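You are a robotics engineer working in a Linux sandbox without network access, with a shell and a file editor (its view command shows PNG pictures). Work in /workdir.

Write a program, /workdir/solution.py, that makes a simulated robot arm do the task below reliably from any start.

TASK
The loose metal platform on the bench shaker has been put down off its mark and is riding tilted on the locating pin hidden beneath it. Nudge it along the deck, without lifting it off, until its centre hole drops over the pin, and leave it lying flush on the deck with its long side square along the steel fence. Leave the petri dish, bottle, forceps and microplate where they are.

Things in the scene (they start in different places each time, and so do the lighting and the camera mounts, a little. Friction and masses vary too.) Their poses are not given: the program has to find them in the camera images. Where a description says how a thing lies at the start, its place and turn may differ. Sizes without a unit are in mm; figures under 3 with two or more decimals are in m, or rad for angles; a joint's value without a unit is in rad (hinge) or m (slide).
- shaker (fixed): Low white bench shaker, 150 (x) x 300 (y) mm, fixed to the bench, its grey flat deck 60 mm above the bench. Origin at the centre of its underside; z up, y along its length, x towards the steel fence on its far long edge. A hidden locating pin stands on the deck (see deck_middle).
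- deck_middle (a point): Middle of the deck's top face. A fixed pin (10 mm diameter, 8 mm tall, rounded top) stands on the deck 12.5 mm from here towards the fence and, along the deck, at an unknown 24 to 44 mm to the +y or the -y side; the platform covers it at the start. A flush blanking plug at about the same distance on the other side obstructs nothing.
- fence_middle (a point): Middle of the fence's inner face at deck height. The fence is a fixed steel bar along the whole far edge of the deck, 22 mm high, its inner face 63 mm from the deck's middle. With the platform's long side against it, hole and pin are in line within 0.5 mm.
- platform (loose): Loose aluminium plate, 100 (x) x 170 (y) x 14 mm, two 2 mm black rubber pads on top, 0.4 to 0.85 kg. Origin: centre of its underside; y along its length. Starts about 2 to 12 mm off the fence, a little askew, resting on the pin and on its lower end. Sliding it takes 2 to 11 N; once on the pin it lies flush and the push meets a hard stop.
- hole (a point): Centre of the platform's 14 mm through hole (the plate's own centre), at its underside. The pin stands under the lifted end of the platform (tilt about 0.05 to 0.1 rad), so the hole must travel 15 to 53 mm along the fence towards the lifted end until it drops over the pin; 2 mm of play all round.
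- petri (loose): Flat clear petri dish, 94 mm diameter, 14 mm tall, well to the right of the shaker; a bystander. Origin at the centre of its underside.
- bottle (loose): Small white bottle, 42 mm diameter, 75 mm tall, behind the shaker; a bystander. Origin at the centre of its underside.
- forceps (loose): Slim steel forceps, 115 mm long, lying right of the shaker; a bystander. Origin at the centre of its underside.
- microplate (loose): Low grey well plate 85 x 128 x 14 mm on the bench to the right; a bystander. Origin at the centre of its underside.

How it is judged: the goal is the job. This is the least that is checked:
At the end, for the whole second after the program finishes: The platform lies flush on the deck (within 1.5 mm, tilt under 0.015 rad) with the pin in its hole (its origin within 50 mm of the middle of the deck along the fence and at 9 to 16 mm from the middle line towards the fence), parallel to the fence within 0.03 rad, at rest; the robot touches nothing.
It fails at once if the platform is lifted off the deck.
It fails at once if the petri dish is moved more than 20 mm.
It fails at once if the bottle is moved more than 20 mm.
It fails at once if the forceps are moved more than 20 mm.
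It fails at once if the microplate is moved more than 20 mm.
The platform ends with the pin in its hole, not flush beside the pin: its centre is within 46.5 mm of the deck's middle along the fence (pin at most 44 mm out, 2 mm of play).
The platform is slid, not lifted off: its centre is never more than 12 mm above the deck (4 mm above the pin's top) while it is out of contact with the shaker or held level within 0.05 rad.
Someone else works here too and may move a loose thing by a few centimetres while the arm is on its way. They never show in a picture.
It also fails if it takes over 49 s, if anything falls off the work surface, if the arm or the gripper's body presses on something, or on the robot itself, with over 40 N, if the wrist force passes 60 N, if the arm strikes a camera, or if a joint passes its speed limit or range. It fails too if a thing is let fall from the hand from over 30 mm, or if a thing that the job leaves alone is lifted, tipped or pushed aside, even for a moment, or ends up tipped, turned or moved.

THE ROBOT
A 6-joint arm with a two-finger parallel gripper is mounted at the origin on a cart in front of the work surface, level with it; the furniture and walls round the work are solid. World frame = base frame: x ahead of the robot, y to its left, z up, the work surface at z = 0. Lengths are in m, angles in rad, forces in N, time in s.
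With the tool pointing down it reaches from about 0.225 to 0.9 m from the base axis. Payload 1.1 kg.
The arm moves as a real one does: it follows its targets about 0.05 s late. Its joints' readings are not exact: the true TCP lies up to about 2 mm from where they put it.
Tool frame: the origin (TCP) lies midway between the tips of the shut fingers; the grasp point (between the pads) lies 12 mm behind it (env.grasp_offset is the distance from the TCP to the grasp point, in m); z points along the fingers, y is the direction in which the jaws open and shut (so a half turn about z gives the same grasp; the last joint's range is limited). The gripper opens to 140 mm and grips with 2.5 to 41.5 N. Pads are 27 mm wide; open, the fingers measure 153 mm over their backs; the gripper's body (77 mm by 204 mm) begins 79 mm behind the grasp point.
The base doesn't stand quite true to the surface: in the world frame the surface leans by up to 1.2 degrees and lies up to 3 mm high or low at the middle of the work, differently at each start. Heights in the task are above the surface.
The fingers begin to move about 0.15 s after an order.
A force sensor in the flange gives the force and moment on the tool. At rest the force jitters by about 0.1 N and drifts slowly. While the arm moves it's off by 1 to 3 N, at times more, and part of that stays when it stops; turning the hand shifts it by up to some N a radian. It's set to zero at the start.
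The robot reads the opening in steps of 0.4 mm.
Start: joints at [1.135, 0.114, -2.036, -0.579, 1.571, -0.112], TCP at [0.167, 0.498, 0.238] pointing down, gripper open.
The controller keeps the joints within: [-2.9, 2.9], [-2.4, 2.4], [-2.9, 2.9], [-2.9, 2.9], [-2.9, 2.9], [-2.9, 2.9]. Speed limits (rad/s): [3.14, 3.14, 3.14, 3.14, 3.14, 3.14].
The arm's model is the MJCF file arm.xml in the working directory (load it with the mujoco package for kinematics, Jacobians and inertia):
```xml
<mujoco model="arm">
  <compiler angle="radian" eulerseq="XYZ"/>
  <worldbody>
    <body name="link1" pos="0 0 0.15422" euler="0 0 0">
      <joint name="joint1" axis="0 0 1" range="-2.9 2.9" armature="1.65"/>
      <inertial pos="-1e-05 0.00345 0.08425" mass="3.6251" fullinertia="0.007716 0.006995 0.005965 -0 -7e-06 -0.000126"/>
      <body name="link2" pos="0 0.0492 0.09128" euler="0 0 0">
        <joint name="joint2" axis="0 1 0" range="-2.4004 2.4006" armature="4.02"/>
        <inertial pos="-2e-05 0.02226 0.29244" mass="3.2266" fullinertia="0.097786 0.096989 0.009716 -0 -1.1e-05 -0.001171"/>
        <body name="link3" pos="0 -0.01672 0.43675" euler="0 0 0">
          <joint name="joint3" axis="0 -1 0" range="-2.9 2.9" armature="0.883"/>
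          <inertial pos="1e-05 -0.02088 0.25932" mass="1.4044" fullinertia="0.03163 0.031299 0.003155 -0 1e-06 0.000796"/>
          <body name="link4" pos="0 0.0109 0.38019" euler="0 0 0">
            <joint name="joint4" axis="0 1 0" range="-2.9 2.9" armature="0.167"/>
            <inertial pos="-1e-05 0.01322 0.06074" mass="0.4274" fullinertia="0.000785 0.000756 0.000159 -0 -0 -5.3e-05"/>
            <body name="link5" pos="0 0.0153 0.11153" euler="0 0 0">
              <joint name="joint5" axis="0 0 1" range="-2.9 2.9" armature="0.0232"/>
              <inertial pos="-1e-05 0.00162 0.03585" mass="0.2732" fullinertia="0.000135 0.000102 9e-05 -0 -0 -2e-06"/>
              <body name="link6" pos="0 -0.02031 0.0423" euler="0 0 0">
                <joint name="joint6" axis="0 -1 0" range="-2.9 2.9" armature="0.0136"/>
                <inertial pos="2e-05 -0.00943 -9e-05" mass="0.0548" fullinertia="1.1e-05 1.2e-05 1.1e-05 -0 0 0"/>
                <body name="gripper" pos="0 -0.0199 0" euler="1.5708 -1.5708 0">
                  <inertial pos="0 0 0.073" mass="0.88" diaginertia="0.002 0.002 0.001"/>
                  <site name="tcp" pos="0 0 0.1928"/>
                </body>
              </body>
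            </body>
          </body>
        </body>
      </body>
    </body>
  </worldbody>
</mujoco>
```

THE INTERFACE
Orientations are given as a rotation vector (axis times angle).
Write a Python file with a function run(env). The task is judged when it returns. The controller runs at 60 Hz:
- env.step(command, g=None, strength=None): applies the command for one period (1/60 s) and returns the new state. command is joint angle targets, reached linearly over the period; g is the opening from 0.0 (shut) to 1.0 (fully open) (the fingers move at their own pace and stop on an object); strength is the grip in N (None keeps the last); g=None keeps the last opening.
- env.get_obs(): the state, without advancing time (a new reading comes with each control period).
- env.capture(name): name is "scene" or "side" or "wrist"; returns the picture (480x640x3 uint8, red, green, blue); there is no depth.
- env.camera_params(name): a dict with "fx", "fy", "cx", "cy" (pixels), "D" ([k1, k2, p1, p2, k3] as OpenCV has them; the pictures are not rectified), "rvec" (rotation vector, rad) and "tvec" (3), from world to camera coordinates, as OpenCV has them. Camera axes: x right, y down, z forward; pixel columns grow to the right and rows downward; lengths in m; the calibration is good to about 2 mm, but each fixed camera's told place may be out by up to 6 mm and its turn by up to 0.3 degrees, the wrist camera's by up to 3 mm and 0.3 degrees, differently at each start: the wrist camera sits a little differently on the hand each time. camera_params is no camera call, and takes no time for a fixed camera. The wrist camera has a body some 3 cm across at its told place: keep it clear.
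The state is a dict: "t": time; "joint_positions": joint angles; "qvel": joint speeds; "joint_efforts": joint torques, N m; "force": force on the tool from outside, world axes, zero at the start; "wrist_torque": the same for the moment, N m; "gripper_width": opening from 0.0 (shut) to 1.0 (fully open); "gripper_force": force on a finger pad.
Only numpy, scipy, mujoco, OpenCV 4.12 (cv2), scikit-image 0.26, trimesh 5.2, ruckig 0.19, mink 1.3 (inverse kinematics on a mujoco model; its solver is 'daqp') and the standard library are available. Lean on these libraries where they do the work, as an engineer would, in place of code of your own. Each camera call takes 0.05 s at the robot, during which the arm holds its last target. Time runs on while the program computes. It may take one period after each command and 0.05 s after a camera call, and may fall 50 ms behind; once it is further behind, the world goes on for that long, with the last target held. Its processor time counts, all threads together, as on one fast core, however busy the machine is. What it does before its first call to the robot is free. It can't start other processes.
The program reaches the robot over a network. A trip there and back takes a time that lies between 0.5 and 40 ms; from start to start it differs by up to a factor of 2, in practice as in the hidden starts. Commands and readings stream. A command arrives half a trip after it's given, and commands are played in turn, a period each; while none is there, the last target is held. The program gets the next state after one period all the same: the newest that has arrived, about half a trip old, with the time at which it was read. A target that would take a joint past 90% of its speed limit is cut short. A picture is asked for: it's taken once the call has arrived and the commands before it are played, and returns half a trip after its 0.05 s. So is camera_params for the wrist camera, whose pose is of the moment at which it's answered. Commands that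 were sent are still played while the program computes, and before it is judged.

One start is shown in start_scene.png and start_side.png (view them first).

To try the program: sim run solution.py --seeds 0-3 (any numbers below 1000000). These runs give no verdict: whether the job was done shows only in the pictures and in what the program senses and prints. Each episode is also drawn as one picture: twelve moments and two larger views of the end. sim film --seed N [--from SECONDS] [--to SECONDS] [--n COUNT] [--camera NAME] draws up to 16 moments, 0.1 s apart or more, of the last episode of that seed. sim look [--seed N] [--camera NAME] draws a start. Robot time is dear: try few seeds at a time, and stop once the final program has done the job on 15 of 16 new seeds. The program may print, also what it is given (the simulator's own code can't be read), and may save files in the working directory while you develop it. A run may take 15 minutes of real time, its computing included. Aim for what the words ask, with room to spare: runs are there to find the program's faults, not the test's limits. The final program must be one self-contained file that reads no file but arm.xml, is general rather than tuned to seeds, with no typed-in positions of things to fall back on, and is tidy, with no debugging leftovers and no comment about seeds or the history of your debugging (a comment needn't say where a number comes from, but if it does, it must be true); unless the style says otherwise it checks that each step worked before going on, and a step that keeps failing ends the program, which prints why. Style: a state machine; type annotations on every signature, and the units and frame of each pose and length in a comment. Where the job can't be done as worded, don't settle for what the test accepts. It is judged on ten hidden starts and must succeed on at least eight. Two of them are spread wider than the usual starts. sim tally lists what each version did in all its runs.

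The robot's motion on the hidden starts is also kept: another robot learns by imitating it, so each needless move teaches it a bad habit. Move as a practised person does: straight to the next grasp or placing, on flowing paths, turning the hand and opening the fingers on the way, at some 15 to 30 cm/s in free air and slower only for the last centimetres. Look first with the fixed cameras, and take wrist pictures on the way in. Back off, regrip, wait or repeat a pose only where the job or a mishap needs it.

View /workdir/start_scene.png

View /workdir/start_side.png

```bash
cd /workdir; ls -la; sim --help; sim run --help; sim look --help; sim film --help; nproc; python -V
```

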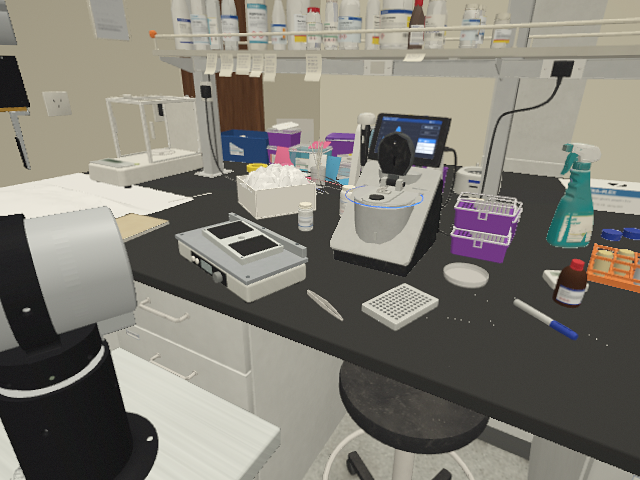

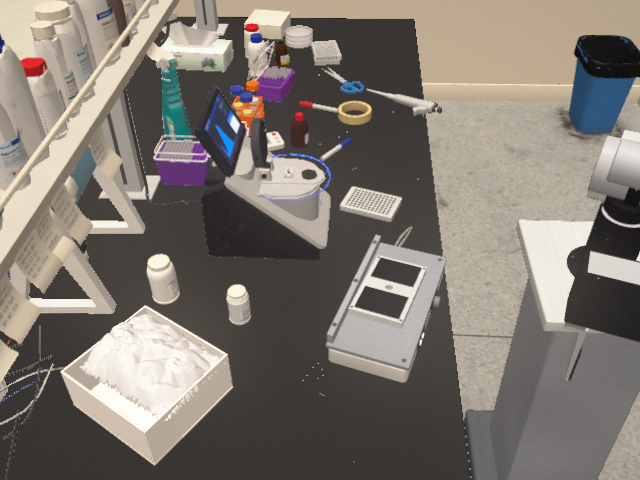

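```text
total 884
drwxr-xr-x  3 agent agent   4096 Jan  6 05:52 .
drwxr-xr-x 23 root  root    4096 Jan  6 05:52 ..
-rw-r--r--  1 agent agent   2071 Jan  1  1970 arm.xml
drwxr-xr-x  2 agent agent   4096 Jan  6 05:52 pics
-rw-r--r--  1 agent agent 417946 Jan  1  1970 start_scene.png
-rw-r--r--  1 agent agent 464913 Jan  1  1970 start_side.png
usage: sim [-h] {run,look,film,tally} ...

positional arguments:
  {run,look,film,tally}

options:
  -h, --help            show this help message and exit
usage: sim run [-h] [--seeds SEEDS] [--film] program

positional arguments:
  program

options:
  -h, --help     show this help message and exit
  --seeds SEEDS
  --film
usage: sim look [-h] [--seed SEED] [--camera CAMERA]

options:
  -h, --help       show this help message and exit
  --seed SEED
  --camera CAMERA
usage: sim film [-h] [--seed SEED] [--from START] [--to STOP] [--n N]
                [--camera CAMERA]

options:
  -h, --help       show this help message and exit
  --seed SEED
  --from START
  --to STOP
  --n N
  --camera CAMERA
4
Python 3.13.15
```

```bash
cd /workdir; mkdir -p dev; cat > dev/grab.py <<'E'
import numpy as np, cv2, pickle, time
def run(env):
    o=env.get_obs(); print(o, env.grasp_offset, [a for a in dir(env) if not a.startswith('_')])
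    d={}
    for n in ('scene','side','wrist'):
        d[n]=(env.capture(n),env.camera_params(n)); print(n,d[n][1])
    d['obs']=env.get_obs()
    pickle.dump(d,open('/workdir/dev/start_%d.pkl'%(time.time()*1000),'wb'))
E
sim run dev/grab.py --seeds 0-7; ls dev pics
```

```text
seed 0: ran (1.6 s)
  peaks (forces smoothed over 0.04 s; joint_speed as a share of its limit): {'wrist_N': 0.02, 'joint_speed': 0.0}
  printed:
    {'t': 0.0, 'joint_positions': array([ 1.13498395,  0.11380699, -2.03694128, -0.57775536,  1.57080415,
           -0.11204674]), 'qvel': array([ 9.05317809e-04, -5.47563507e-04, -1.94183432e-03,  8.86800224e-04,
           -1.12441009e-03, -2.62889932e-05]), 'joint_efforts': array([-1.87975382e-02, -1.48097498e+01,  1.01766373e+01, -2.15536860e+00,
           -8.90159703e-03,  7.56597669e-03]), 'force': array([0., 0., 0.]), 'wrist_torque': array([-3.81250857e-05, -5.36432136e-04,  3.24493378e-04]), 'gripper_force': 0.0, 'gripper_width': 0.9990117444858209} 0.0115 ['IKError', 'camera_params', 'capture', 'get_obs', 'grasp_offset', 'step']
    scene {'fx': 400.57242567623166, 'fy': 400.57242567623166, 'cx': 330.5572080594357, 'cy': 237.56276247411225, 'D': array([0.03142969, 0.        , 0.        , 0.        , 0.        ]), 'rvec': array([ 1.7165123 , -1.04295563,  0.65604725]), 'tvec': array([-0.26728495,  0.26221746,  0.43474898])}
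    side {'fx': 651.9176551370438, 'fy': 651.9176551370438, 'cx': 315.1130031524893, 'cy': 239.24845733454814, 'D': array([0.03175288, 0.        , 0.        , 0.        , 0.        ]), 'rvec': array([ 0.08113815, -2.80586042,  1.32888526]), 'tvec': array([0.57570056, 0.06808755, 1.35135489])}
    wrist {'fx': 454.4178012257249, 'fy': 454.4178012257249, 'cx': 321.3985085038294, 'cy': 246.25287822995392, 'D': array([0.01621089, 0.        , 0.        , 0.        , 0.        ]), 'rvec': array([-2.83226602,  0.46417858,  0.06303162]), 'tvec': array([0.02040614, 0.46929719, 0.55617818])}
seed 1: ran (1.54 s)
  peaks (forces smoothed over 0.04 s; joint_speed as a share of its limit): {'wrist_N': 0.02, 'joint_speed': 0.0}
  printed:
    {'t': 0.0, 'joint_positions': array([ 1.13501688,  0.11447848, -2.03698435, -0.57777321,  1.57081694,
           -0.11198895]), 'qvel': array([-0.00031427,  0.00018792, -0.00144034,  0.00010146,  0.00148649,
            0.00142853]), 'joint_efforts': array([-1.99249821e-01, -1.26293919e+01,  1.02933909e+01, -2.16707366e+00,
            3.44326319e-03,  1.73629496e-02]), 'force': array([0., 0., 0.]), 'wrist_torque': array([0.00621755, 0.0041448 , 0.00234284]), 'gripper_force': 0.0, 'gripper_width': 0.9990117444858209} 0.0115 ['IKError', 'camera_params', 'capture', 'get_obs', 'grasp_offset', 'step']
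    scene {'fx': 400.57242567623166, 'fy': 400.57242567623166, 'cx': 330.5572080594357, 'cy': 237.56276247411225, 'D': array([0.03142969, 0.        , 0.        , 0.        , 0.        ]), 'rvec': array([ 1.75159027, -1.03002967,  0.66939136]), 'tvec': array([-0.26684657,  0.27252408,  0.41647012])}
    side {'fx': 651.9176551370438, 'fy': 651.9176551370438, 'cx': 315.1130031524893, 'cy': 239.24845733454814, 'D': array([0.03175288, 0.        , 0.        , 0.        , 0.        ]), 'rvec': array([ 0.07196289, -2.83097769,  1.33762127]), 'tvec': array([0.57269755, 0.06572521, 1.38335467])}
    wrist {'fx': 454.4178012257249, 'fy': 454.4178012257249, 'cx': 321.3985085038294, 'cy': 246.25287822995392, 'D': array([0.01621089, 0.        , 0.        , 0.        , 0.        ]), 'rvec': array([-2.83161696,  0.4640401 ,  0.06329154]), 'tvec': array([0.02043512, 0.4691304 , 0.55613374])}
seed 2: ran (1.53 s)
  peaks (forces smoothed over 0.04 s; joint_speed as a share of its limit): {'wrist_N': 0.02, 'joint_speed': 0.0}
  printed:
    {'t': 0.0, 'joint_positions': array([ 1.13503233,  0.11382574, -2.03571571, -0.57775258,  1.57078493,
           -0.11197164]), 'qvel': array([-0.00048867, -0.00072032,  0.00113475,  0.00128721,  0.00078078,
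           -0.00153436]), 'joint_efforts': array([ 2.43420264e-02, -1.49253666e+01,  1.10683587e+01, -2.15451684e+00,
           -5.07644333e-03, -1.35598944e-02]), 'force': array([0., 0., 0.]), 'wrist_torque': array([-9.54465003e-05,  9.03274683e-04,  6.81153524e-04]), 'gripper_force': 0.0, 'gripper_width': 0.9990117444858209} 0.0115 ['IKError', 'camera_params', 'capture', 'get_obs', 'grasp_offset', 'step']
    scene {'fx': 400.57242567623166, 'fy': 400.57242567623166, 'cx': 330.5572080594357, 'cy': 237.56276247411225, 'D': array([0.03142969, 0.        , 0.        , 0.        , 0.        ]), 'rvec': array([ 1.74002395, -1.02159196,  0.67916836]), 'tvec': array([-0.27581601,  0.25029299,  0.4408682 ])}
    side {'fx': 651.9176551370438, 'fy': 651.9176551370438, 'cx': 315.1130031524893, 'cy': 239.24845733454814, 'D': array([0.03175288, 0.        , 0.        , 0.        , 0.        ]), 'rvec': array([ 0.06668668, -2.81149136,  1.29341625]), 'tvec': array([0.60334648, 0.0464378 , 1.35728412])}
    wrist {'fx': 454.4178012257249, 'fy': 454.4178012257249, 'cx': 321.3985085038294, 'cy': 246.25287822995392, 'D': array([0.01621089, 0.        , 0.        , 0.        , 0.        ]), 'rvec': array([-2.83346703,  0.46440846,  0.06256273]), 'tvec': array([0.02032198, 0.47012954, 0.55635155])}
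seed 3: ran (1.6 s)
  peaks (forces smoothed over 0.04 s; joint_speed as a share of its limit): {'wrist_N': 0.02, 'joint_speed': 0.0}
  printed:
    {'t': 0.0, 'joint_positions': array([ 1.13499768,  0.11382186, -2.03573733, -0.57775587,  1.57082504,
           -0.11200094]), 'qvel': array([-0.00082392,  0.00069289,  0.00024839,  0.0014638 , -0.00068791,
           -0.00106898]), 'joint_efforts': array([ 2.40564410e-01, -1.49442624e+01,  1.10660434e+01, -2.13311894e+00,
            2.05971849e-02, -2.44155215e-03]), 'force': array([0., 0., 0.]), 'wrist_torque': array([-0.00489473,  0.00076665,  0.00373138]), 'gripper_force': 0.0, 'gripper_width': 0.9990117444858209} 0.0115 ['IKError', 'camera_params', 'capture', 'get_obs', 'grasp_offset', 'step']
    scene {'fx': 400.57242567623166, 'fy': 400.57242567623166, 'cx': 330.5572080594357, 'cy': 237.56276247411225, 'D': array([0.03142969, 0.        , 0.        , 0.        , 0.        ]), 'rvec': array([ 1.75420889, -0.96177974,  0.70241077]), 'tvec': array([-0.26929828,  0.24468284,  0.42865398])}
    side {'fx': 651.9176551370438, 'fy': 651.9176551370438, 'cx': 315.1130031524893, 'cy': 239.24845733454814, 'D': array([0.03175288, 0.        , 0.        , 0.        , 0.        ]), 'rvec': array([ 0.14454097, -2.80791609,  1.30348479]), 'tvec': array([0.58690001, 0.06589434, 1.34329592])}
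    wrist {'fx': 454.4178012257249, 'fy': 454.4178012257249, 'cx': 321.3985085038294, 'cy': 246.25287822995392, 'D': array([0.01621089, 0.        , 0.        , 0.        , 0.        ]), 'rvec': array([-2.83346623,  0.46443043,  0.06254628]), 'tvec': array([0.02030739, 0.47013634, 0.55635092])}
seed 4: ran (1.53 s)
  peaks (forces smoothed over 0.04 s; joint_speed as a share of its limit): {'wrist_N': 0.02, 'joint_speed': 0.0}
  printed:
    {'t': 0.0, 'joint_positions': array([ 1.13501774,  0.11447937, -2.03697686, -0.57773884,  1.57081783,
           -0.11200188]), 'qvel': array([-0.00020986,  0.00036749, -0.00039902, -0.00141155, -0.0006273 ,
            0.00017655]), 'joint_efforts': array([-1.38007834e-01, -1.26588079e+01,  1.02808712e+01, -2.16294828e+00,
           -2.78121151e-02, -1.04018835e-02]), 'force': array([0., 0., 0.]), 'wrist_torque': array([ 0.00086829, -0.00162399,  0.00759946]), 'gripper_force': 0.0, 'gripper_width': 0.9990117444858209} 0.0115 ['IKError', 'camera_params', 'capture', 'get_obs', 'grasp_offset', 'step']
    scene {'fx': 400.57242567623166, 'fy': 400.57242567623166, 'cx': 330.5572080594357, 'cy': 237.56276247411225, 'D': array([0.03142969, 0.        , 0.        , 0.        , 0.        ]), 'rvec': array([ 1.78150181, -1.05004115,  0.67677299]), 'tvec': array([-0.26768412,  0.2756703 ,  0.43290358])}
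    side {'fx': 651.9176551370438, 'fy': 651.9176551370438, 'cx': 315.1130031524893, 'cy': 239.24845733454814, 'D': array([0.03175288, 0.        , 0.        , 0.        , 0.        ]), 'rvec': array([ 0.16446489, -2.81451756,  1.35763017]), 'tvec': array([0.59155315, 0.11626541, 1.37027991])}
    wrist {'fx': 454.4178012257249, 'fy': 454.4178012257249, 'cx': 321.3985085038294, 'cy': 246.25287822995392, 'D': array([0.01621089, 0.        , 0.        , 0.        , 0.        ]), 'rvec': array([-2.83161489,  0.46404599,  0.06328748]), 'tvec': array([0.02043468, 0.46913076, 0.55613398])}
seed 5: ran (1.56 s)
  peaks (forces smoothed over 0.04 s; joint_speed as a share of its limit): {'wrist_N': 0.02, 'joint_speed': 0.0}
  printed:
    {'t': 0.0, 'joint_positions': array([ 1.13501655,  0.11380287, -2.03572745, -0.57778782,  1.57082048,
           -0.11202944]), 'qvel': array([ 0.0004254 ,  0.0015658 , -0.0002717 , -0.00122144,  0.00064398,
           -0.00014867]), 'joint_efforts': array([-3.41842350e-02, -1.49959850e+01,  1.10362056e+01, -2.13731429e+00,
           -3.14249986e-02,  8.74232155e-03]), 'force': array([0., 0., 0.]), 'wrist_torque': array([-0.00731365, -0.00257229, -0.00062396]), 'gripper_force': 0.0, 'gripper_width': 0.9990117444858209} 0.0115 ['IKError', 'camera_params', 'capture', 'get_obs', 'grasp_offset', 'step']
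    scene {'fx': 400.57242567623166, 'fy': 400.57242567623166, 'cx': 330.5572080594357, 'cy': 237.56276247411225, 'D': array([0.03142969, 0.        , 0.        , 0.        , 0.        ]), 'rvec': array([ 1.69355544, -1.02724656,  0.6849712 ]), 'tvec': array([-0.25440004,  0.27530867,  0.40650951])}
    side {'fx': 651.9176551370438, 'fy': 651.9176551370438, 'cx': 315.1130031524893, 'cy': 239.24845733454814, 'D': array([0.03175288, 0.        , 0.        , 0.        , 0.        ]), 'rvec': array([ 0.03652289, -2.83401282,  1.28806878]), 'tvec': array([0.58078013, 0.02735081, 1.36144732])}
    wrist {'fx': 454.4178012257249, 'fy': 454.4178012257249, 'cx': 321.3985085038294, 'cy': 246.25287822995392, 'D': array([0.01621089, 0.        , 0.        , 0.        , 0.        ]), 'rvec': array([-2.83347042,  0.46440331,  0.06256671]), 'tvec': array([0.02031931, 0.47013072, 0.55635101])}
seed 6: ran (1.59 s)
  peaks (forces smoothed over 0.04 s; joint_speed as a share of its limit): {'wrist_N': 0.02, 'joint_speed': 0.0}
  printed:
    {'t': 0.0, 'joint_positions': array([ 1.13499186,  0.11445873, -2.03572672, -0.57776105,  1.57078585,
           -0.11197551]), 'qvel': array([-0.00081373,  0.00132564,  0.00096873, -0.0009605 , -0.00089567,
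            0.00072084]), 'joint_efforts': array([-1.92197523e-01, -1.27543253e+01,  1.11697242e+01, -2.14373364e+00,
            2.49949628e-03,  8.25167539e-03]), 'force': array([0., 0., 0.]), 'wrist_torque': array([ 0.0009046 , -0.00489441,  0.00337488]), 'gripper_force': 0.0, 'gripper_width': 0.9990117444858209} 0.0115 ['IKError', 'camera_params', 'capture', 'get_obs', 'grasp_offset', 'step']
    scene {'fx': 400.57242567623166, 'fy': 400.57242567623166, 'cx': 330.5572080594357, 'cy': 237.56276247411225, 'D': array([0.03142969, 0.        , 0.        , 0.        , 0.        ]), 'rvec': array([ 1.73949414, -1.0502873 ,  0.65802693]), 'tvec': array([-0.25478204,  0.29968075,  0.42058344])}
    side {'fx': 651.9176551370438, 'fy': 651.9176551370438, 'cx': 315.1130031524893, 'cy': 239.24845733454814, 'D': array([0.03175288, 0.        , 0.        , 0.        , 0.        ]), 'rvec': array([ 0.11285503, -2.83780853,  1.29735798]), 'tvec': array([0.58156078, 0.058527  , 1.36841833])}
    wrist {'fx': 454.4178012257249, 'fy': 454.4178012257249, 'cx': 321.3985085038294, 'cy': 246.25287822995392, 'D': array([0.01621089, 0.        , 0.        , 0.        , 0.        ]), 'rvec': array([-2.83283142,  0.46426964,  0.06282077]), 'tvec': array([0.02033806, 0.46997808, 0.55630707])}
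seed 7: ran (1.59 s)
  peaks (forces smoothed over 0.04 s; joint_speed as a share of its limit): {'wrist_N': 0.04, 'joint_speed': 0.0}
  printed:
    {'t': 0.0, 'joint_positions': array([ 1.13498307,  0.11382828, -2.03696824, -0.57780074,  1.57081027,
           -0.11202257]), 'qvel': array([-7.05994500e-04,  9.45613815e-05,  5.98984961e-05,  1.21127211e-04,
            1.15402793e-03, -1.13439469e-03]), 'joint_efforts': array([  0.09263542, -14.98618125,  10.10390282,  -2.10480738,
            -0.01557967,  -0.02603227]), 'force': array([0., 0., 0.]), 'wrist_torque': array([ 0.0057677 , -0.00201038, -0.00532534]), 'gripper_force': 0.0, 'gripper_width': 0.9990117444858209} 0.0115 ['IKError', 'camera_params', 'capture', 'get_obs', 'grasp_offset', 'step']
    scene {'fx': 400.57242567623166, 'fy': 400.57242567623166, 'cx': 330.5572080594357, 'cy': 237.56276247411225, 'D': array([0.03142969, 0.        , 0.        , 0.        , 0.        ]), 'rvec': array([ 1.67597908, -1.03045574,  0.70364058]), 'tvec': array([-0.26825943,  0.26435497,  0.42307327])}
    side {'fx': 651.9176551370438, 'fy': 651.9176551370438, 'cx': 315.1130031524893, 'cy': 239.24845733454814, 'D': array([0.03175288, 0.        , 0.        , 0.        , 0.        ]), 'rvec': array([ 0.13132303, -2.81442728,  1.31565383]), 'tvec': array([0.57827392, 0.08326105, 1.3258739 ])}
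    wrist {'fx': 454.4178012257249, 'fy': 454.4178012257249, 'cx': 321.3985085038294, 'cy': 246.25287822995392, 'D': array([0.01621089, 0.        , 0.        , 0.        , 0.        ]), 'rvec': array([-2.83226945,  0.46418992,  0.06302423]), 'tvec': array([0.0204158 , 0.46930591, 0.55618083])}
8 run
dev:
grab.py
start_1799214762733.pkl
start_1799214762759.pkl
start_1799214762850.pkl
start_1799214762880.pkl
start_1799214769860.pkl
start_1799214769936.pkl
start_1799214769976.pkl
start_1799214770109.pkl

pics:
```

```bash
cd /workdir; cat > dev/m.py <<'E'
import pickle,glob,cv2,numpy as np
D=[pickle.load(open(f,'rb')) for f in sorted(glob.glob('dev/start_*.pkl'))]
def proj(c,P):
    K=np.array([[c['fx'],0,c['cx']],[0,c['fy'],c['cy']],[0,0,1]])
    return cv2.projectPoints(np.array(P,float),c['rvec'],c['tvec'],K,c['D'])[0].reshape(-1,2)
rows=[]
for n in ('scene','side'):
    ims=[]
    for d in D:
        im,c=d[n]
        xs=np.arange(0.3,0.8,0.0015); ys=np.arange(-0.1,0.45,0.0015)
        X,Y=np.meshgrid(xs[::-1],ys[::-1],indexing='ij')
        uv=proj(c,np.c_[X.ravel(),Y.ravel(),np.full(X.size,0.065)]).reshape(*X.shape,2).astype('f4')
        ims.append(cv2.remap(im,uv[...,0],uv[...,1],cv2.INTER_CUBIC))
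        R=cv2.Rodrigues(c['rvec'])[0]; print(n,-R.T@c['tvec'])
    rows+= [np.hstack(ims[:4]),np.hstack(ims[4:])]
cv2.imwrite('dev/o.png',np.vstack(rows)[...,::-1])
cv2.imwrite('dev/w.png',D[0]['wrist'][0][...,::-1])
c=D[0]['wrist'][1];R=cv2.Rodrigues(c['rvec'])[0]; print(-R.T@c['tvec'],R.T)
import mujoco
m=mujoco.MjModel.from_xml_path('arm.xml');d=mujoco.MjData(m);d.qpos[:]=D[0]['obs']['joint_positions'];mujoco.mj_forward(m,d)
Rt=d.site_xmat[0].reshape(3,3);print(d.site_xpos[0],Rt);print(Rt.T@(-R.T@c['tvec']-d.site_xpos[0]),Rt.T@R.T)
E
python dev/m.py
```

View /workdir/dev/o.png

View /workdir/dev/w.png

```text
scene [-0.10818049 -0.37341698  0.40961026]
scene [-0.1371073  -0.39807917  0.39474091]
scene [-0.13090077 -0.39664621  0.39337347]
scene [-0.13404292 -0.38315727  0.38904819]
scene [-0.12588292 -0.37097466  0.39025059]
scene [-0.14786986 -0.39192503  0.38127017]
scene [-0.10734269 -0.36520873  0.43210299]
scene [-0.11516425 -0.36789982  0.43178852]
side [0.53526316 1.0522547  0.92316077]
side [0.5217892  1.03335211 0.93183854]
side [0.50269702 1.03613548 0.91430085]
side [0.48381403 1.03845979 0.91693121]
side [0.53226558 1.02612498 0.92485313]
side [0.49531065 1.0123079  0.91059036]
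side [0.5182733  1.03718922 0.93265128]
side [0.52080598 1.0557887  0.92476547]
[0.1726537  0.57764184 0.40780667] [[ 9.47720936e-01 -3.07271664e-01 -8.60764336e-02]
 [-3.19099691e-01 -9.12043646e-01 -2.57588384e-01]
 [ 6.44146882e-04  2.71588867e-01 -9.62413150e-01]]
[0.16669234 0.49700091 0.23737223] [[ 3.18154067e-01  9.48038217e-01 -1.23673371e-03]
 [ 9.48034659e-01 -3.18156290e-01 -2.61910452e-03]
 [-2.87648579e-03 -3.39187663e-04 -9.99995805e-01]]
[ 0.07785677 -0.02006263 -0.17065231] [[-9.98149740e-04 -9.63189938e-01 -2.68819915e-01]
 [ 9.99999021e-01 -1.22497716e-03  6.76054513e-04]
 [-9.80467162e-04 -2.68818977e-01  9.63190218e-01]]
```

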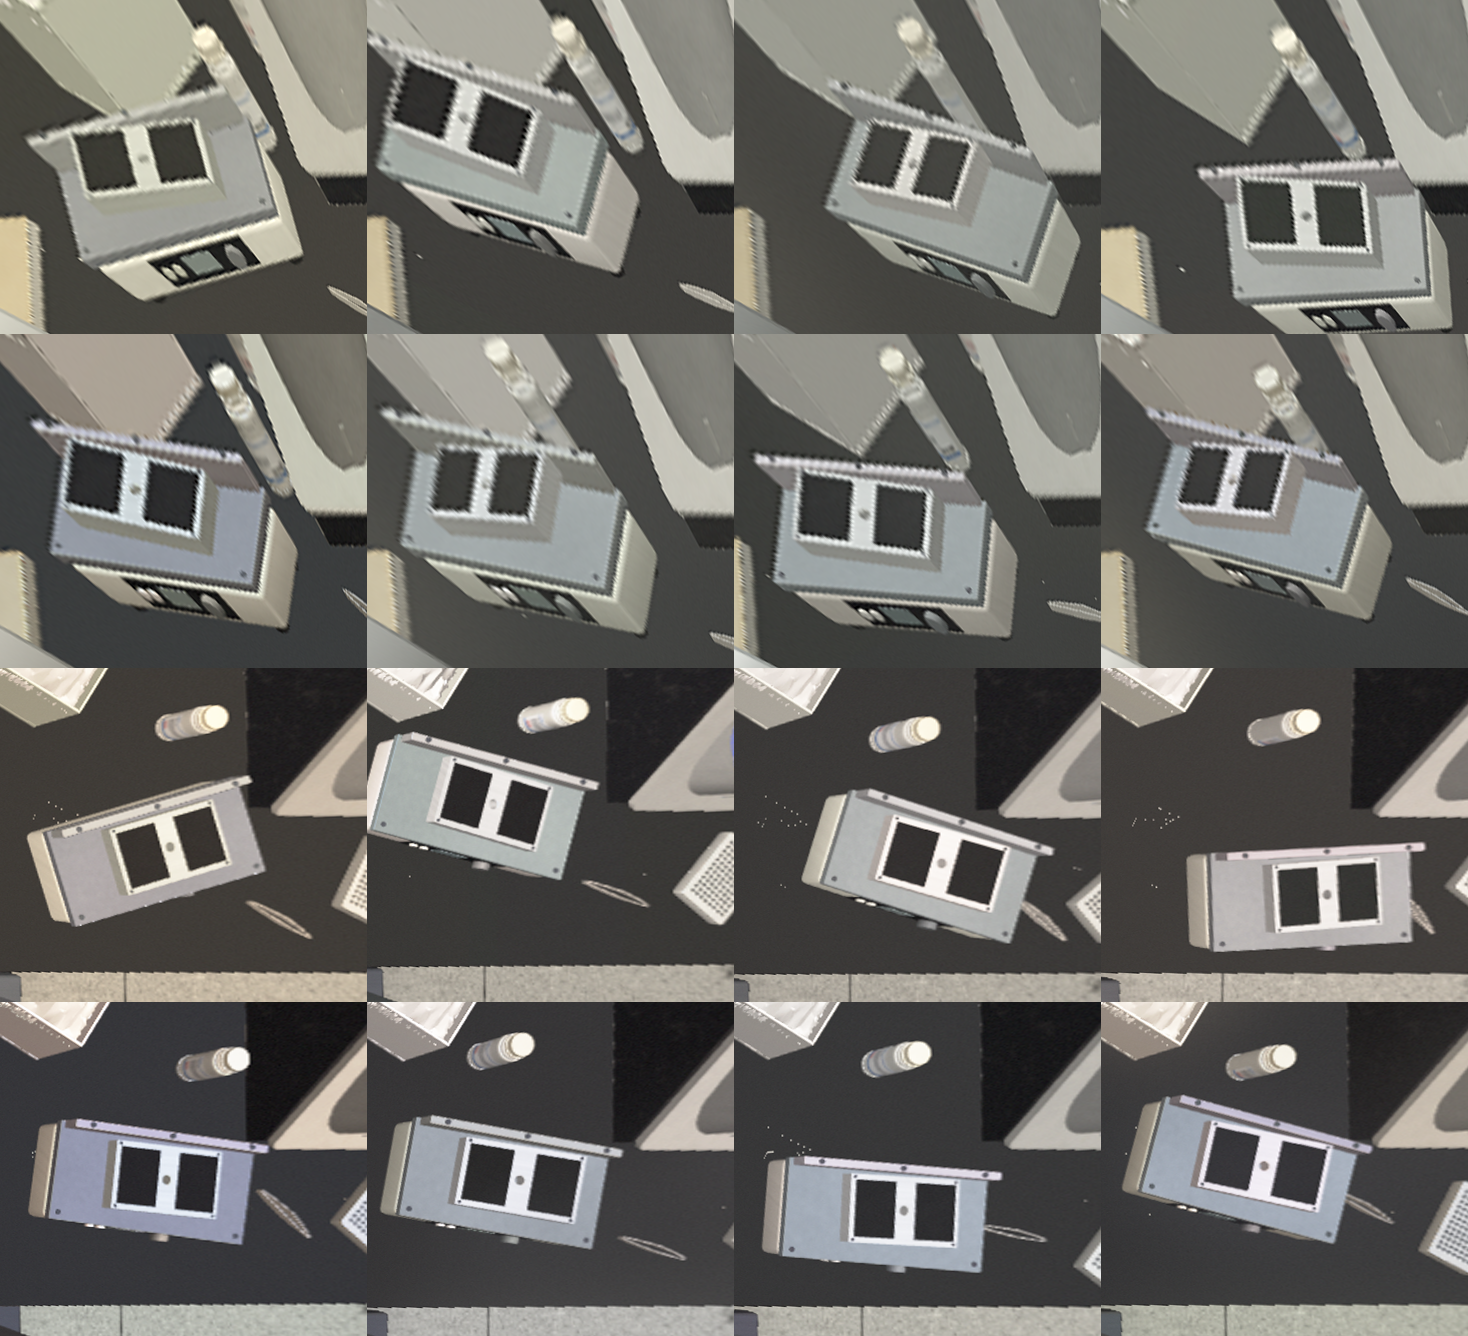

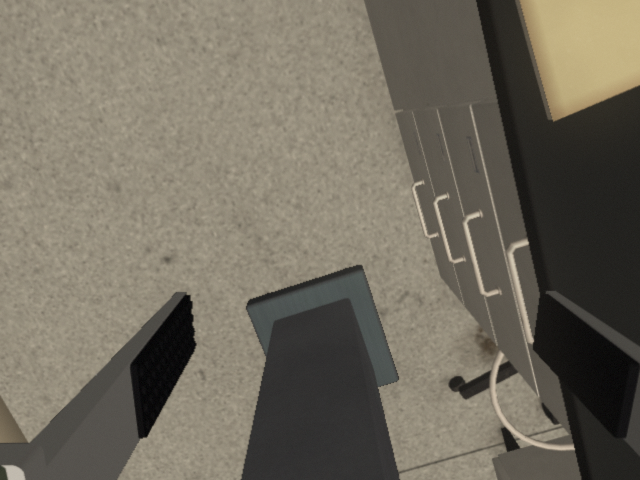

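```bash
cd /workdir; cat > dev/hover.py <<'E'
import numpy as np, cv2, pickle, time, mujoco, mink
from scipy.spatial.transform import Rotation as Rot
m=mujoco.MjModel.from_xml_path('arm.xml'); cfg=mink.Configuration(m)
task=mink.FrameTask('tcp','site',1.0,0.5)
def ik(q,p,yaw):
    c,s=np.cos(yaw),np.sin(yaw); R=np.array([[c,s,0],[s,-c,0],[0,0,-1]])
    cfg.update(q); task.set_target(mink.SE3.from_rotation_and_translation(mink.SO3.from_matrix(R),np.array(p,float)))
    for i in range(30): cfg.integrate_inplace(mink.solve_ik(cfg,[task],1,'daqp',damping=1e-3,limits=[]),1)
    return cfg.q.copy()
def proj(c,P):
    K=np.array([[c['fx'],0,c['cx']],[0,c['fy'],c['cy']],[0,0,1]])
    return cv2.projectPoints(np.array(P,float),c['rvec'],c['tvec'],K,c['D'])[0].reshape(-1,2)
def coarse(im,c):
    r=0.004;xs=np.arange(0.3,0.8,r); ys=np.arange(-0.1,0.5,r); X,Y=np.meshgrid(xs,ys,indexing='ij')
    uv=proj(c,np.c_[X.ravel(),Y.ravel(),np.full(X.size,0.08)]).reshape(*X.shape,2).astype('f4')
    g=cv2.remap(cv2.cvtColor(im,cv2.COLOR_RGB2GRAY),uv[...,0],uv[...,1],cv2.INTER_LINEAR).astype('f4')
    best=[]
    for yaw in np.arange(-.7,.7,.05):
        a=np.arange(-26,27)*r;U,V=np.meshgrid(a,a,indexing='ij');x=U*np.cos(yaw)+V*np.sin(yaw);y=-U*np.sin(yaw)+V*np.cos(yaw)
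        mask=((abs(x)<.052)&(abs(y)<.087)).astype('f4');T=1-((abs(x)<.04)&(abs(abs(y)-.046)<.03)).astype('f4')
        s=np.nan_to_num(cv2.matchTemplate(g,T,cv2.TM_CCOEFF_NORMED,mask=mask),posinf=0);i,j=np.unravel_index(s.argmax(),s.shape)
        best.append((s.max(),xs[i+26],ys[j+26],yaw))
    return max(best)
def run(env):
    d={n:(env.capture(n),env.camera_params(n)) for n in('scene','side')}
    s,x,y,yaw=coarse(*d['side']);print(s,x,y,yaw)
    q=env.get_obs()['joint_positions'];d['w']=[];d['c']=(x,y,yaw)
    R=Rot.from_euler('z',yaw).as_matrix()
    for off,dy,g in [((0,0,.22),0,1),((-.045,0,.14),0,1),((-.045,-.045,.115),-.3,.65),((-.045,.045,.115),.3,.65),((-.045,0,.10),0,0)]:
        q1=ik(q,np.array([x,y,0])+R@off,yaw+dy);n=150 if not d['w'] else 60
        for k in range(1,n+1):
            u=k/n;env.step(q+(q1-q)*u**3*(10-15*u+6*u*u),g)
        for k in range(25):o=env.step(q1)
        q=q1;print(q.round(2),o['joint_positions']-q,o['force'])
        d['w'].append((env.capture('wrist'),env.camera_params('wrist'),o,env.capture('scene'),env.capture('side')))
    pickle.dump(d,open('/workdir/dev/hover_%d.pkl'%(time.time()*1000),'wb'))
E
sim run dev/hover.py --seeds 0-1; cat > dev/v.py <<'E'
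import pickle,glob,cv2,numpy as np
for k,f in enumerate(sorted(glob.glob('dev/hover_*.pkl'))):
    d=pickle.load(open(f,'rb'));w=d['w']
    a=[x[0] for x in w]+[cv2.resize(w[2][3][120:360,100:420],(640,480))]
    cv2.imwrite(f'dev/h{k}.png',np.vstack([np.hstack(a[:3]),np.hstack(a[3:])])[...,::-1])
E
python dev/v.py; ls pics
```

View /workdir/dev/h0.png

View /workdir/dev/h1.png

```text
seed 0: ran (11.62 s, 0.07 s of it while the program computed)
  peaks (forces smoothed over 0.04 s; joint_speed as a share of its limit): {'wrist_N': 0.59, 'joint_speed': 0.25}
  printed:
    0.86034423 0.5080000000000002 0.15200000000000022 -0.24999999999999956
    [ 0.18  0.15 -2.05 -0.63  1.57  0.43] [ 2.19977933e-04 -1.85400196e-05 -2.38491136e-05  3.60857695e-06
      1.76541908e-05  4.93480798e-05] [ 6.71719726 -9.03348398 -1.023513  ]
    [ 0.22  0.23 -2.24 -0.9   1.57  0.47] [-1.15052795e-04  5.59127996e-04 -5.44616604e-04 -2.48906387e-04
      8.61234700e-06  2.52668592e-05] [ 6.43153431 -9.45070365  0.03195001]
    [ 0.13  0.25 -2.33 -1.    1.57  0.68] [-5.80788307e-07 -2.05229013e-04  8.76139280e-05 -6.81731091e-05
      9.37021398e-06  1.41147316e-04] [  6.31824434 -11.33290819  -0.5533578 ]
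    [ 0.3   0.33 -2.2  -0.96  1.57  0.25] [-1.63074843e-04  6.59941355e-04 -3.08198276e-04 -2.14544814e-04
     -1.06444588e-05  1.03025553e-05] [ 6.65146795 -6.6742396  -0.07183463]
    [ 0.22  0.33 -2.28 -1.03  1.57  0.47] [8.47119720e-06 1.00286886e-05 1.28355465e-04 3.85451174e-05
     2.04289456e-05 6.22031860e-05] [ 6.22623893 -9.6402153   0.14105238]
seed 1: ran (11.37 s, 0.08 s of it while the program computed)
  peaks (forces smoothed over 0.04 s; joint_speed as a share of its limit): {'wrist_N': 0.67, 'joint_speed': 0.25}
  printed:
    0.87600726 0.5320000000000003 0.20800000000000027 0.30000000000000093
    [ 0.27  0.24 -1.94 -0.61  1.57 -0.03] [ 3.22856664e-04 -8.92717574e-05 -6.21675676e-05  7.46916925e-06
      2.36504817e-05  1.89507717e-05] [-5.29909257  0.09408607 -0.49498338]
    [ 0.27  0.29 -2.15 -0.87  1.57 -0.03] [-3.56817962e-05  4.21713012e-04 -1.09533546e-05 -2.33887357e-04
      2.54419692e-06  8.01508462e-05] [-5.49418123 -0.53089832 -0.61965067]
    [ 0.18  0.34 -2.18 -0.95  1.57  0.18] [-4.41463084e-04 -1.85818749e-05  1.14102838e-04 -3.16985475e-05
     -1.36068710e-05  5.51796838e-05] [-6.40312565  0.59089434  0.1531483 ]
    [ 0.35  0.35 -2.16 -0.94  1.57 -0.25] [ 6.54467286e-04 -1.65308383e-05 -1.82286542e-04 -1.98645901e-04
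      4.60976453e-05  9.55196736e-06] [-2.5078282  -1.06778749  0.7886221 ]
    [ 0.27  0.38 -2.18 -0.99  1.57 -0.03] [-4.54791689e-04  1.90128369e-04  6.59947561e-05  6.52738795e-05
     -9.65583249e-07  7.43950637e-05] [-5.0274     -0.32279012  0.22766244]
seed 0 drawn, picture: /workdir/pics/film_10_0.png
seed 1 drawn, picture: /workdir/pics/film_10_1.png
2 run
film_10_0.png
film_10_1.png
```

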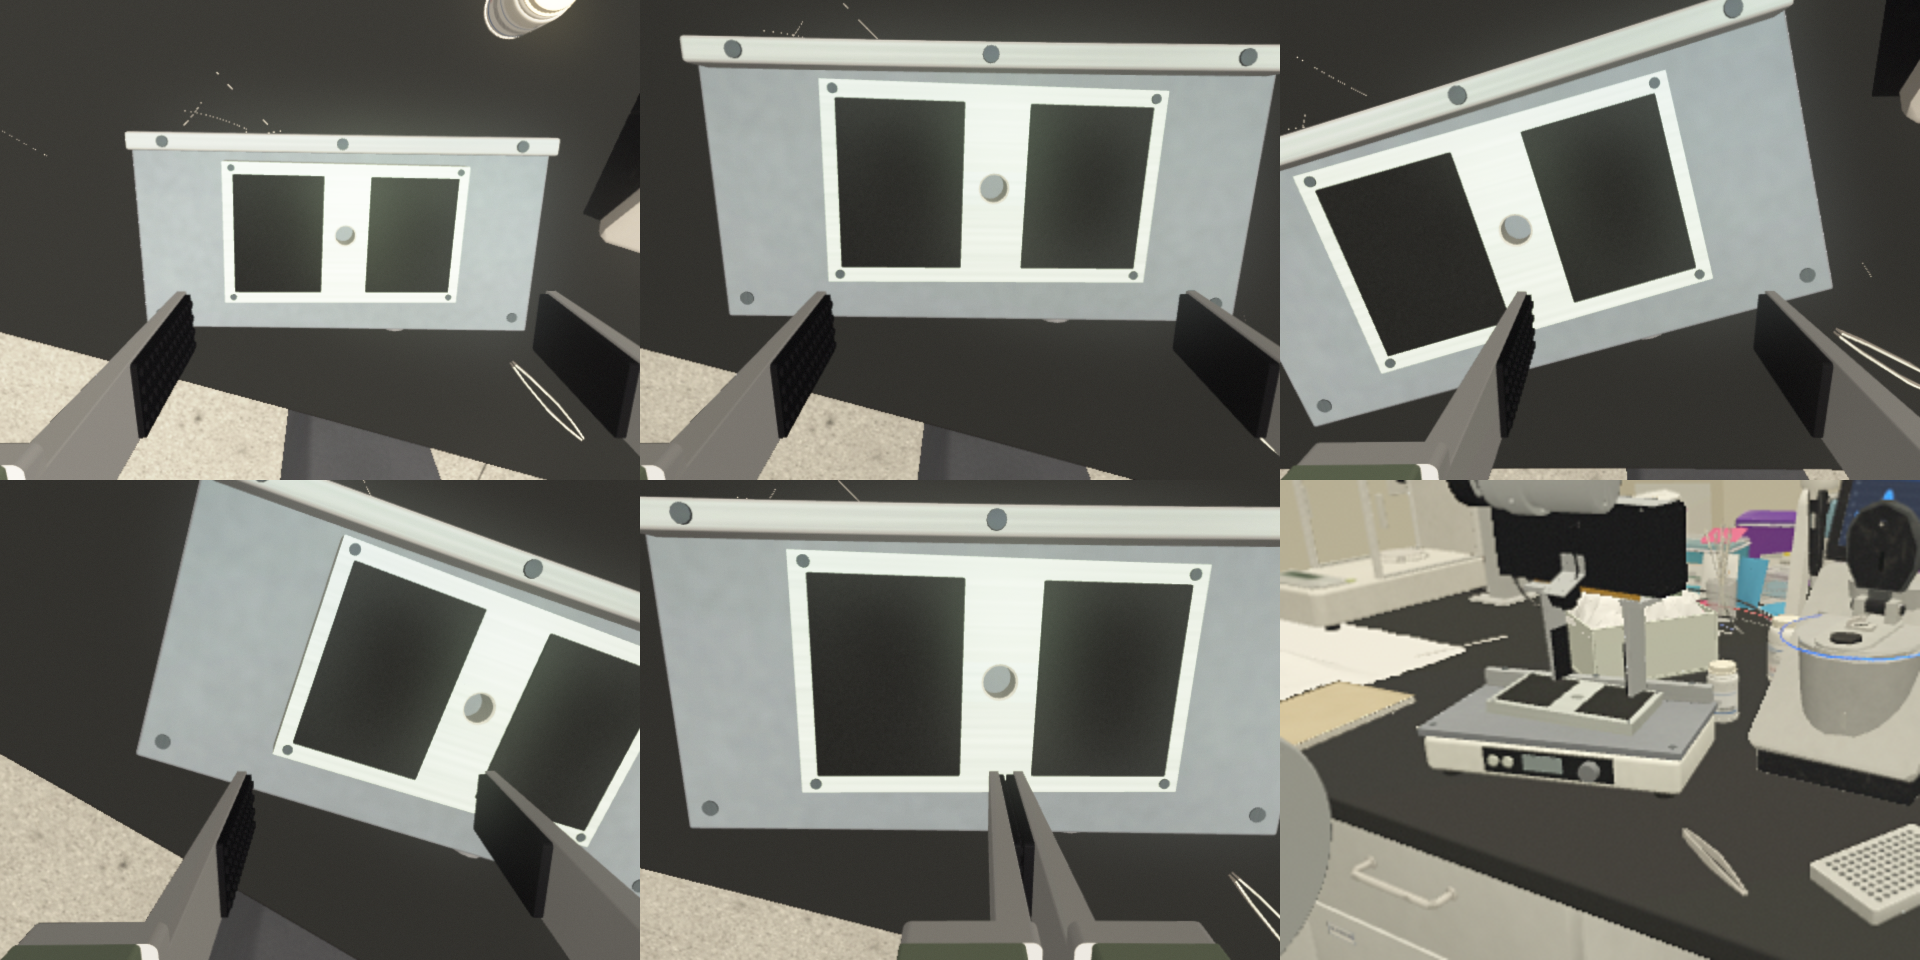

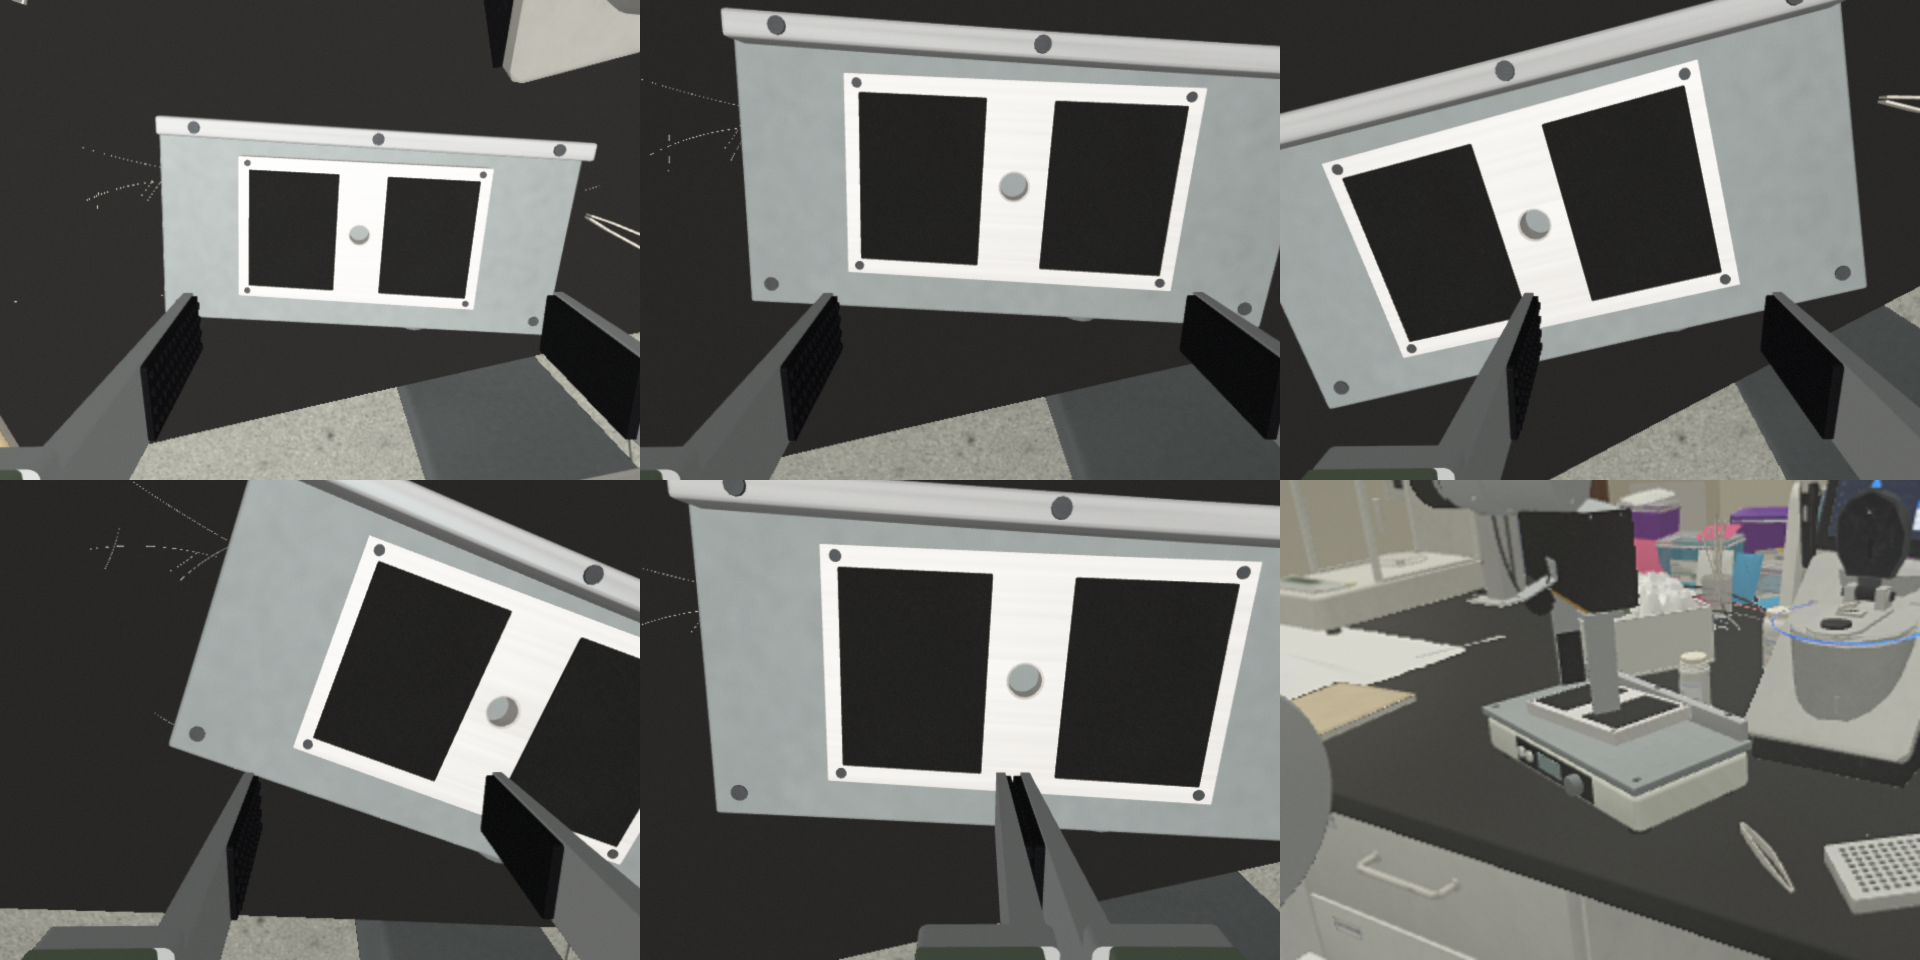

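```bash
cd /workdir; cat > dev/cal.py <<'E'
import pickle,glob,cv2,numpy as np
from scipy.optimize import least_squares
from scipy.spatial.transform import Rotation as Rot
from scipy.ndimage import map_coordinates
def proj(c,P):
    K=np.array([[c['fx'],0,c['cx']],[0,c['fy'],c['cy']],[0,0,1]])
    return cv2.projectPoints(np.array(P,float),c['rvec'],c['tvec'],K,c['D'])[0].reshape(-1,2)
def rect(x0,x1,y0,y1,z,pol,n=14):
    C=np.array([[x0,y0,z],[x1,y0,z],[x1,y1,z],[x0,y1,z]]);P=[];N=[]
    for i in range(4):
        a,b=C[i],C[(i+1)%4];t=(b-a)/np.linalg.norm(b-a)
        for u in np.linspace(.1,.9,n):P.append(a+u*(b-a));N.append(pol*np.array([-t[1],t[0],0]))
    return np.array(P),np.array(N)
def cat(*r):return np.vstack([a[0] for a in r]),np.vstack([a[1] for a in r])
plat=lambda d:cat(rect(-d[0],d[0],d[1],d[2],.016,-1),rect(-d[0],d[0],-d[2],-d[1],.016,-1),rect(-.05,.05,-.085,.085,.014,1))
def shak(d):
    a=rect(-.075,.075,-.15,.15,0,1);k=np.r_[0:14,28:56]
    return cat((a[0][k],a[1][k]),rect(.063,d[0],-d[1],d[1],d[2],1))
def W(p,P):return Rot.from_rotvec(p[3:6]).apply(P)+p[:3]
for f in sorted(glob.glob('dev/hover_*.pkl')):
  D=pickle.load(open(f,'rb'));x,y,yaw=D['c']
  for name,mod,d0,z in(('plat',plat,[.042,.016,.078],.066),('shak',shak,[.075,.15,.022],.06)):
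    p=np.r_[x,y,z,0,0,yaw,d0]
    for views,rng in (([0],22),([0],12),([0],6),([0,1],5),([0,1,2,3,4],4),([0,1,2,3,4],2)):
        M=[]
        for v in views:
            im,c=D['w'][v][:2];g=cv2.GaussianBlur(cv2.cvtColor(im,cv2.COLOR_RGB2GRAY).astype('f4'),(0,0),.8)
            P,N=mod(p[6:]);u=proj(c,W(p,P));n=proj(c,W(p,P+1e-3*N))-u;n/=np.linalg.norm(n,axis=1)[:,None]
            s=np.arange(-rng,rng+.01,.1);S=u[:,None]+s[None,:,None]*n[:,None]
            I=map_coordinates(g,[S[...,1],S[...,0]],order=3,mode='nearest');G=np.gradient(I,axis=1)*10;k=G.argmax(1)
            ok=(G.max(1)>8)&(u>5).all(1)&(u<[635,475]).all(1)
            M.append((c,u+s[k,None]*n,n,ok))
        def res(p):
            return np.concatenate([(((proj(c,W(p,mod(p[6:])[0]))-t)*n).sum(1))[ok] for c,t,n,ok in M]+[(p[6:]-d0)*(1e5 if rng>10 else 10)])
        r=least_squares(res,p,loss='cauchy',f_scale=rng/5,x_scale=.01);p=r.x
    print(name,p.round(4),np.median(abs(r.fun)))
  # finger corners
  im,c,o=D['w'][1][:3]
cv2.imwrite('dev/f.png',cv2.resize(np.hstack([D['w'][1][0][270:,60:260],D['w'][1][0][270:,500:],D['w'][4][0][270:,320:460]])[...,::-1],None,fx=3,fy=3,interpolation=cv2.INTER_CUBIC)*2)
E
python dev/cal.py
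```

View /workdir/pics/film_10_0.png

```text
plat [0.5295 0.212  0.0657 0.0656 0.0263 0.2704 0.0416 0.0159 0.0774] 0.23724714995675933
shak [ 0.5234  0.2128  0.0578 -0.      0.0215  0.2842  0.0744  0.1449  0.0223] 0.20615574111983
plat [ 0.5065  0.1451  0.0695 -0.051   0.0118 -0.2964  0.0415  0.0159  0.0773] 0.17344717322908462
shak [ 0.5018  0.1405  0.0613  0.0136  0.008  -0.3125  0.0744  0.1448  0.0229] 0.16878458322310955
```

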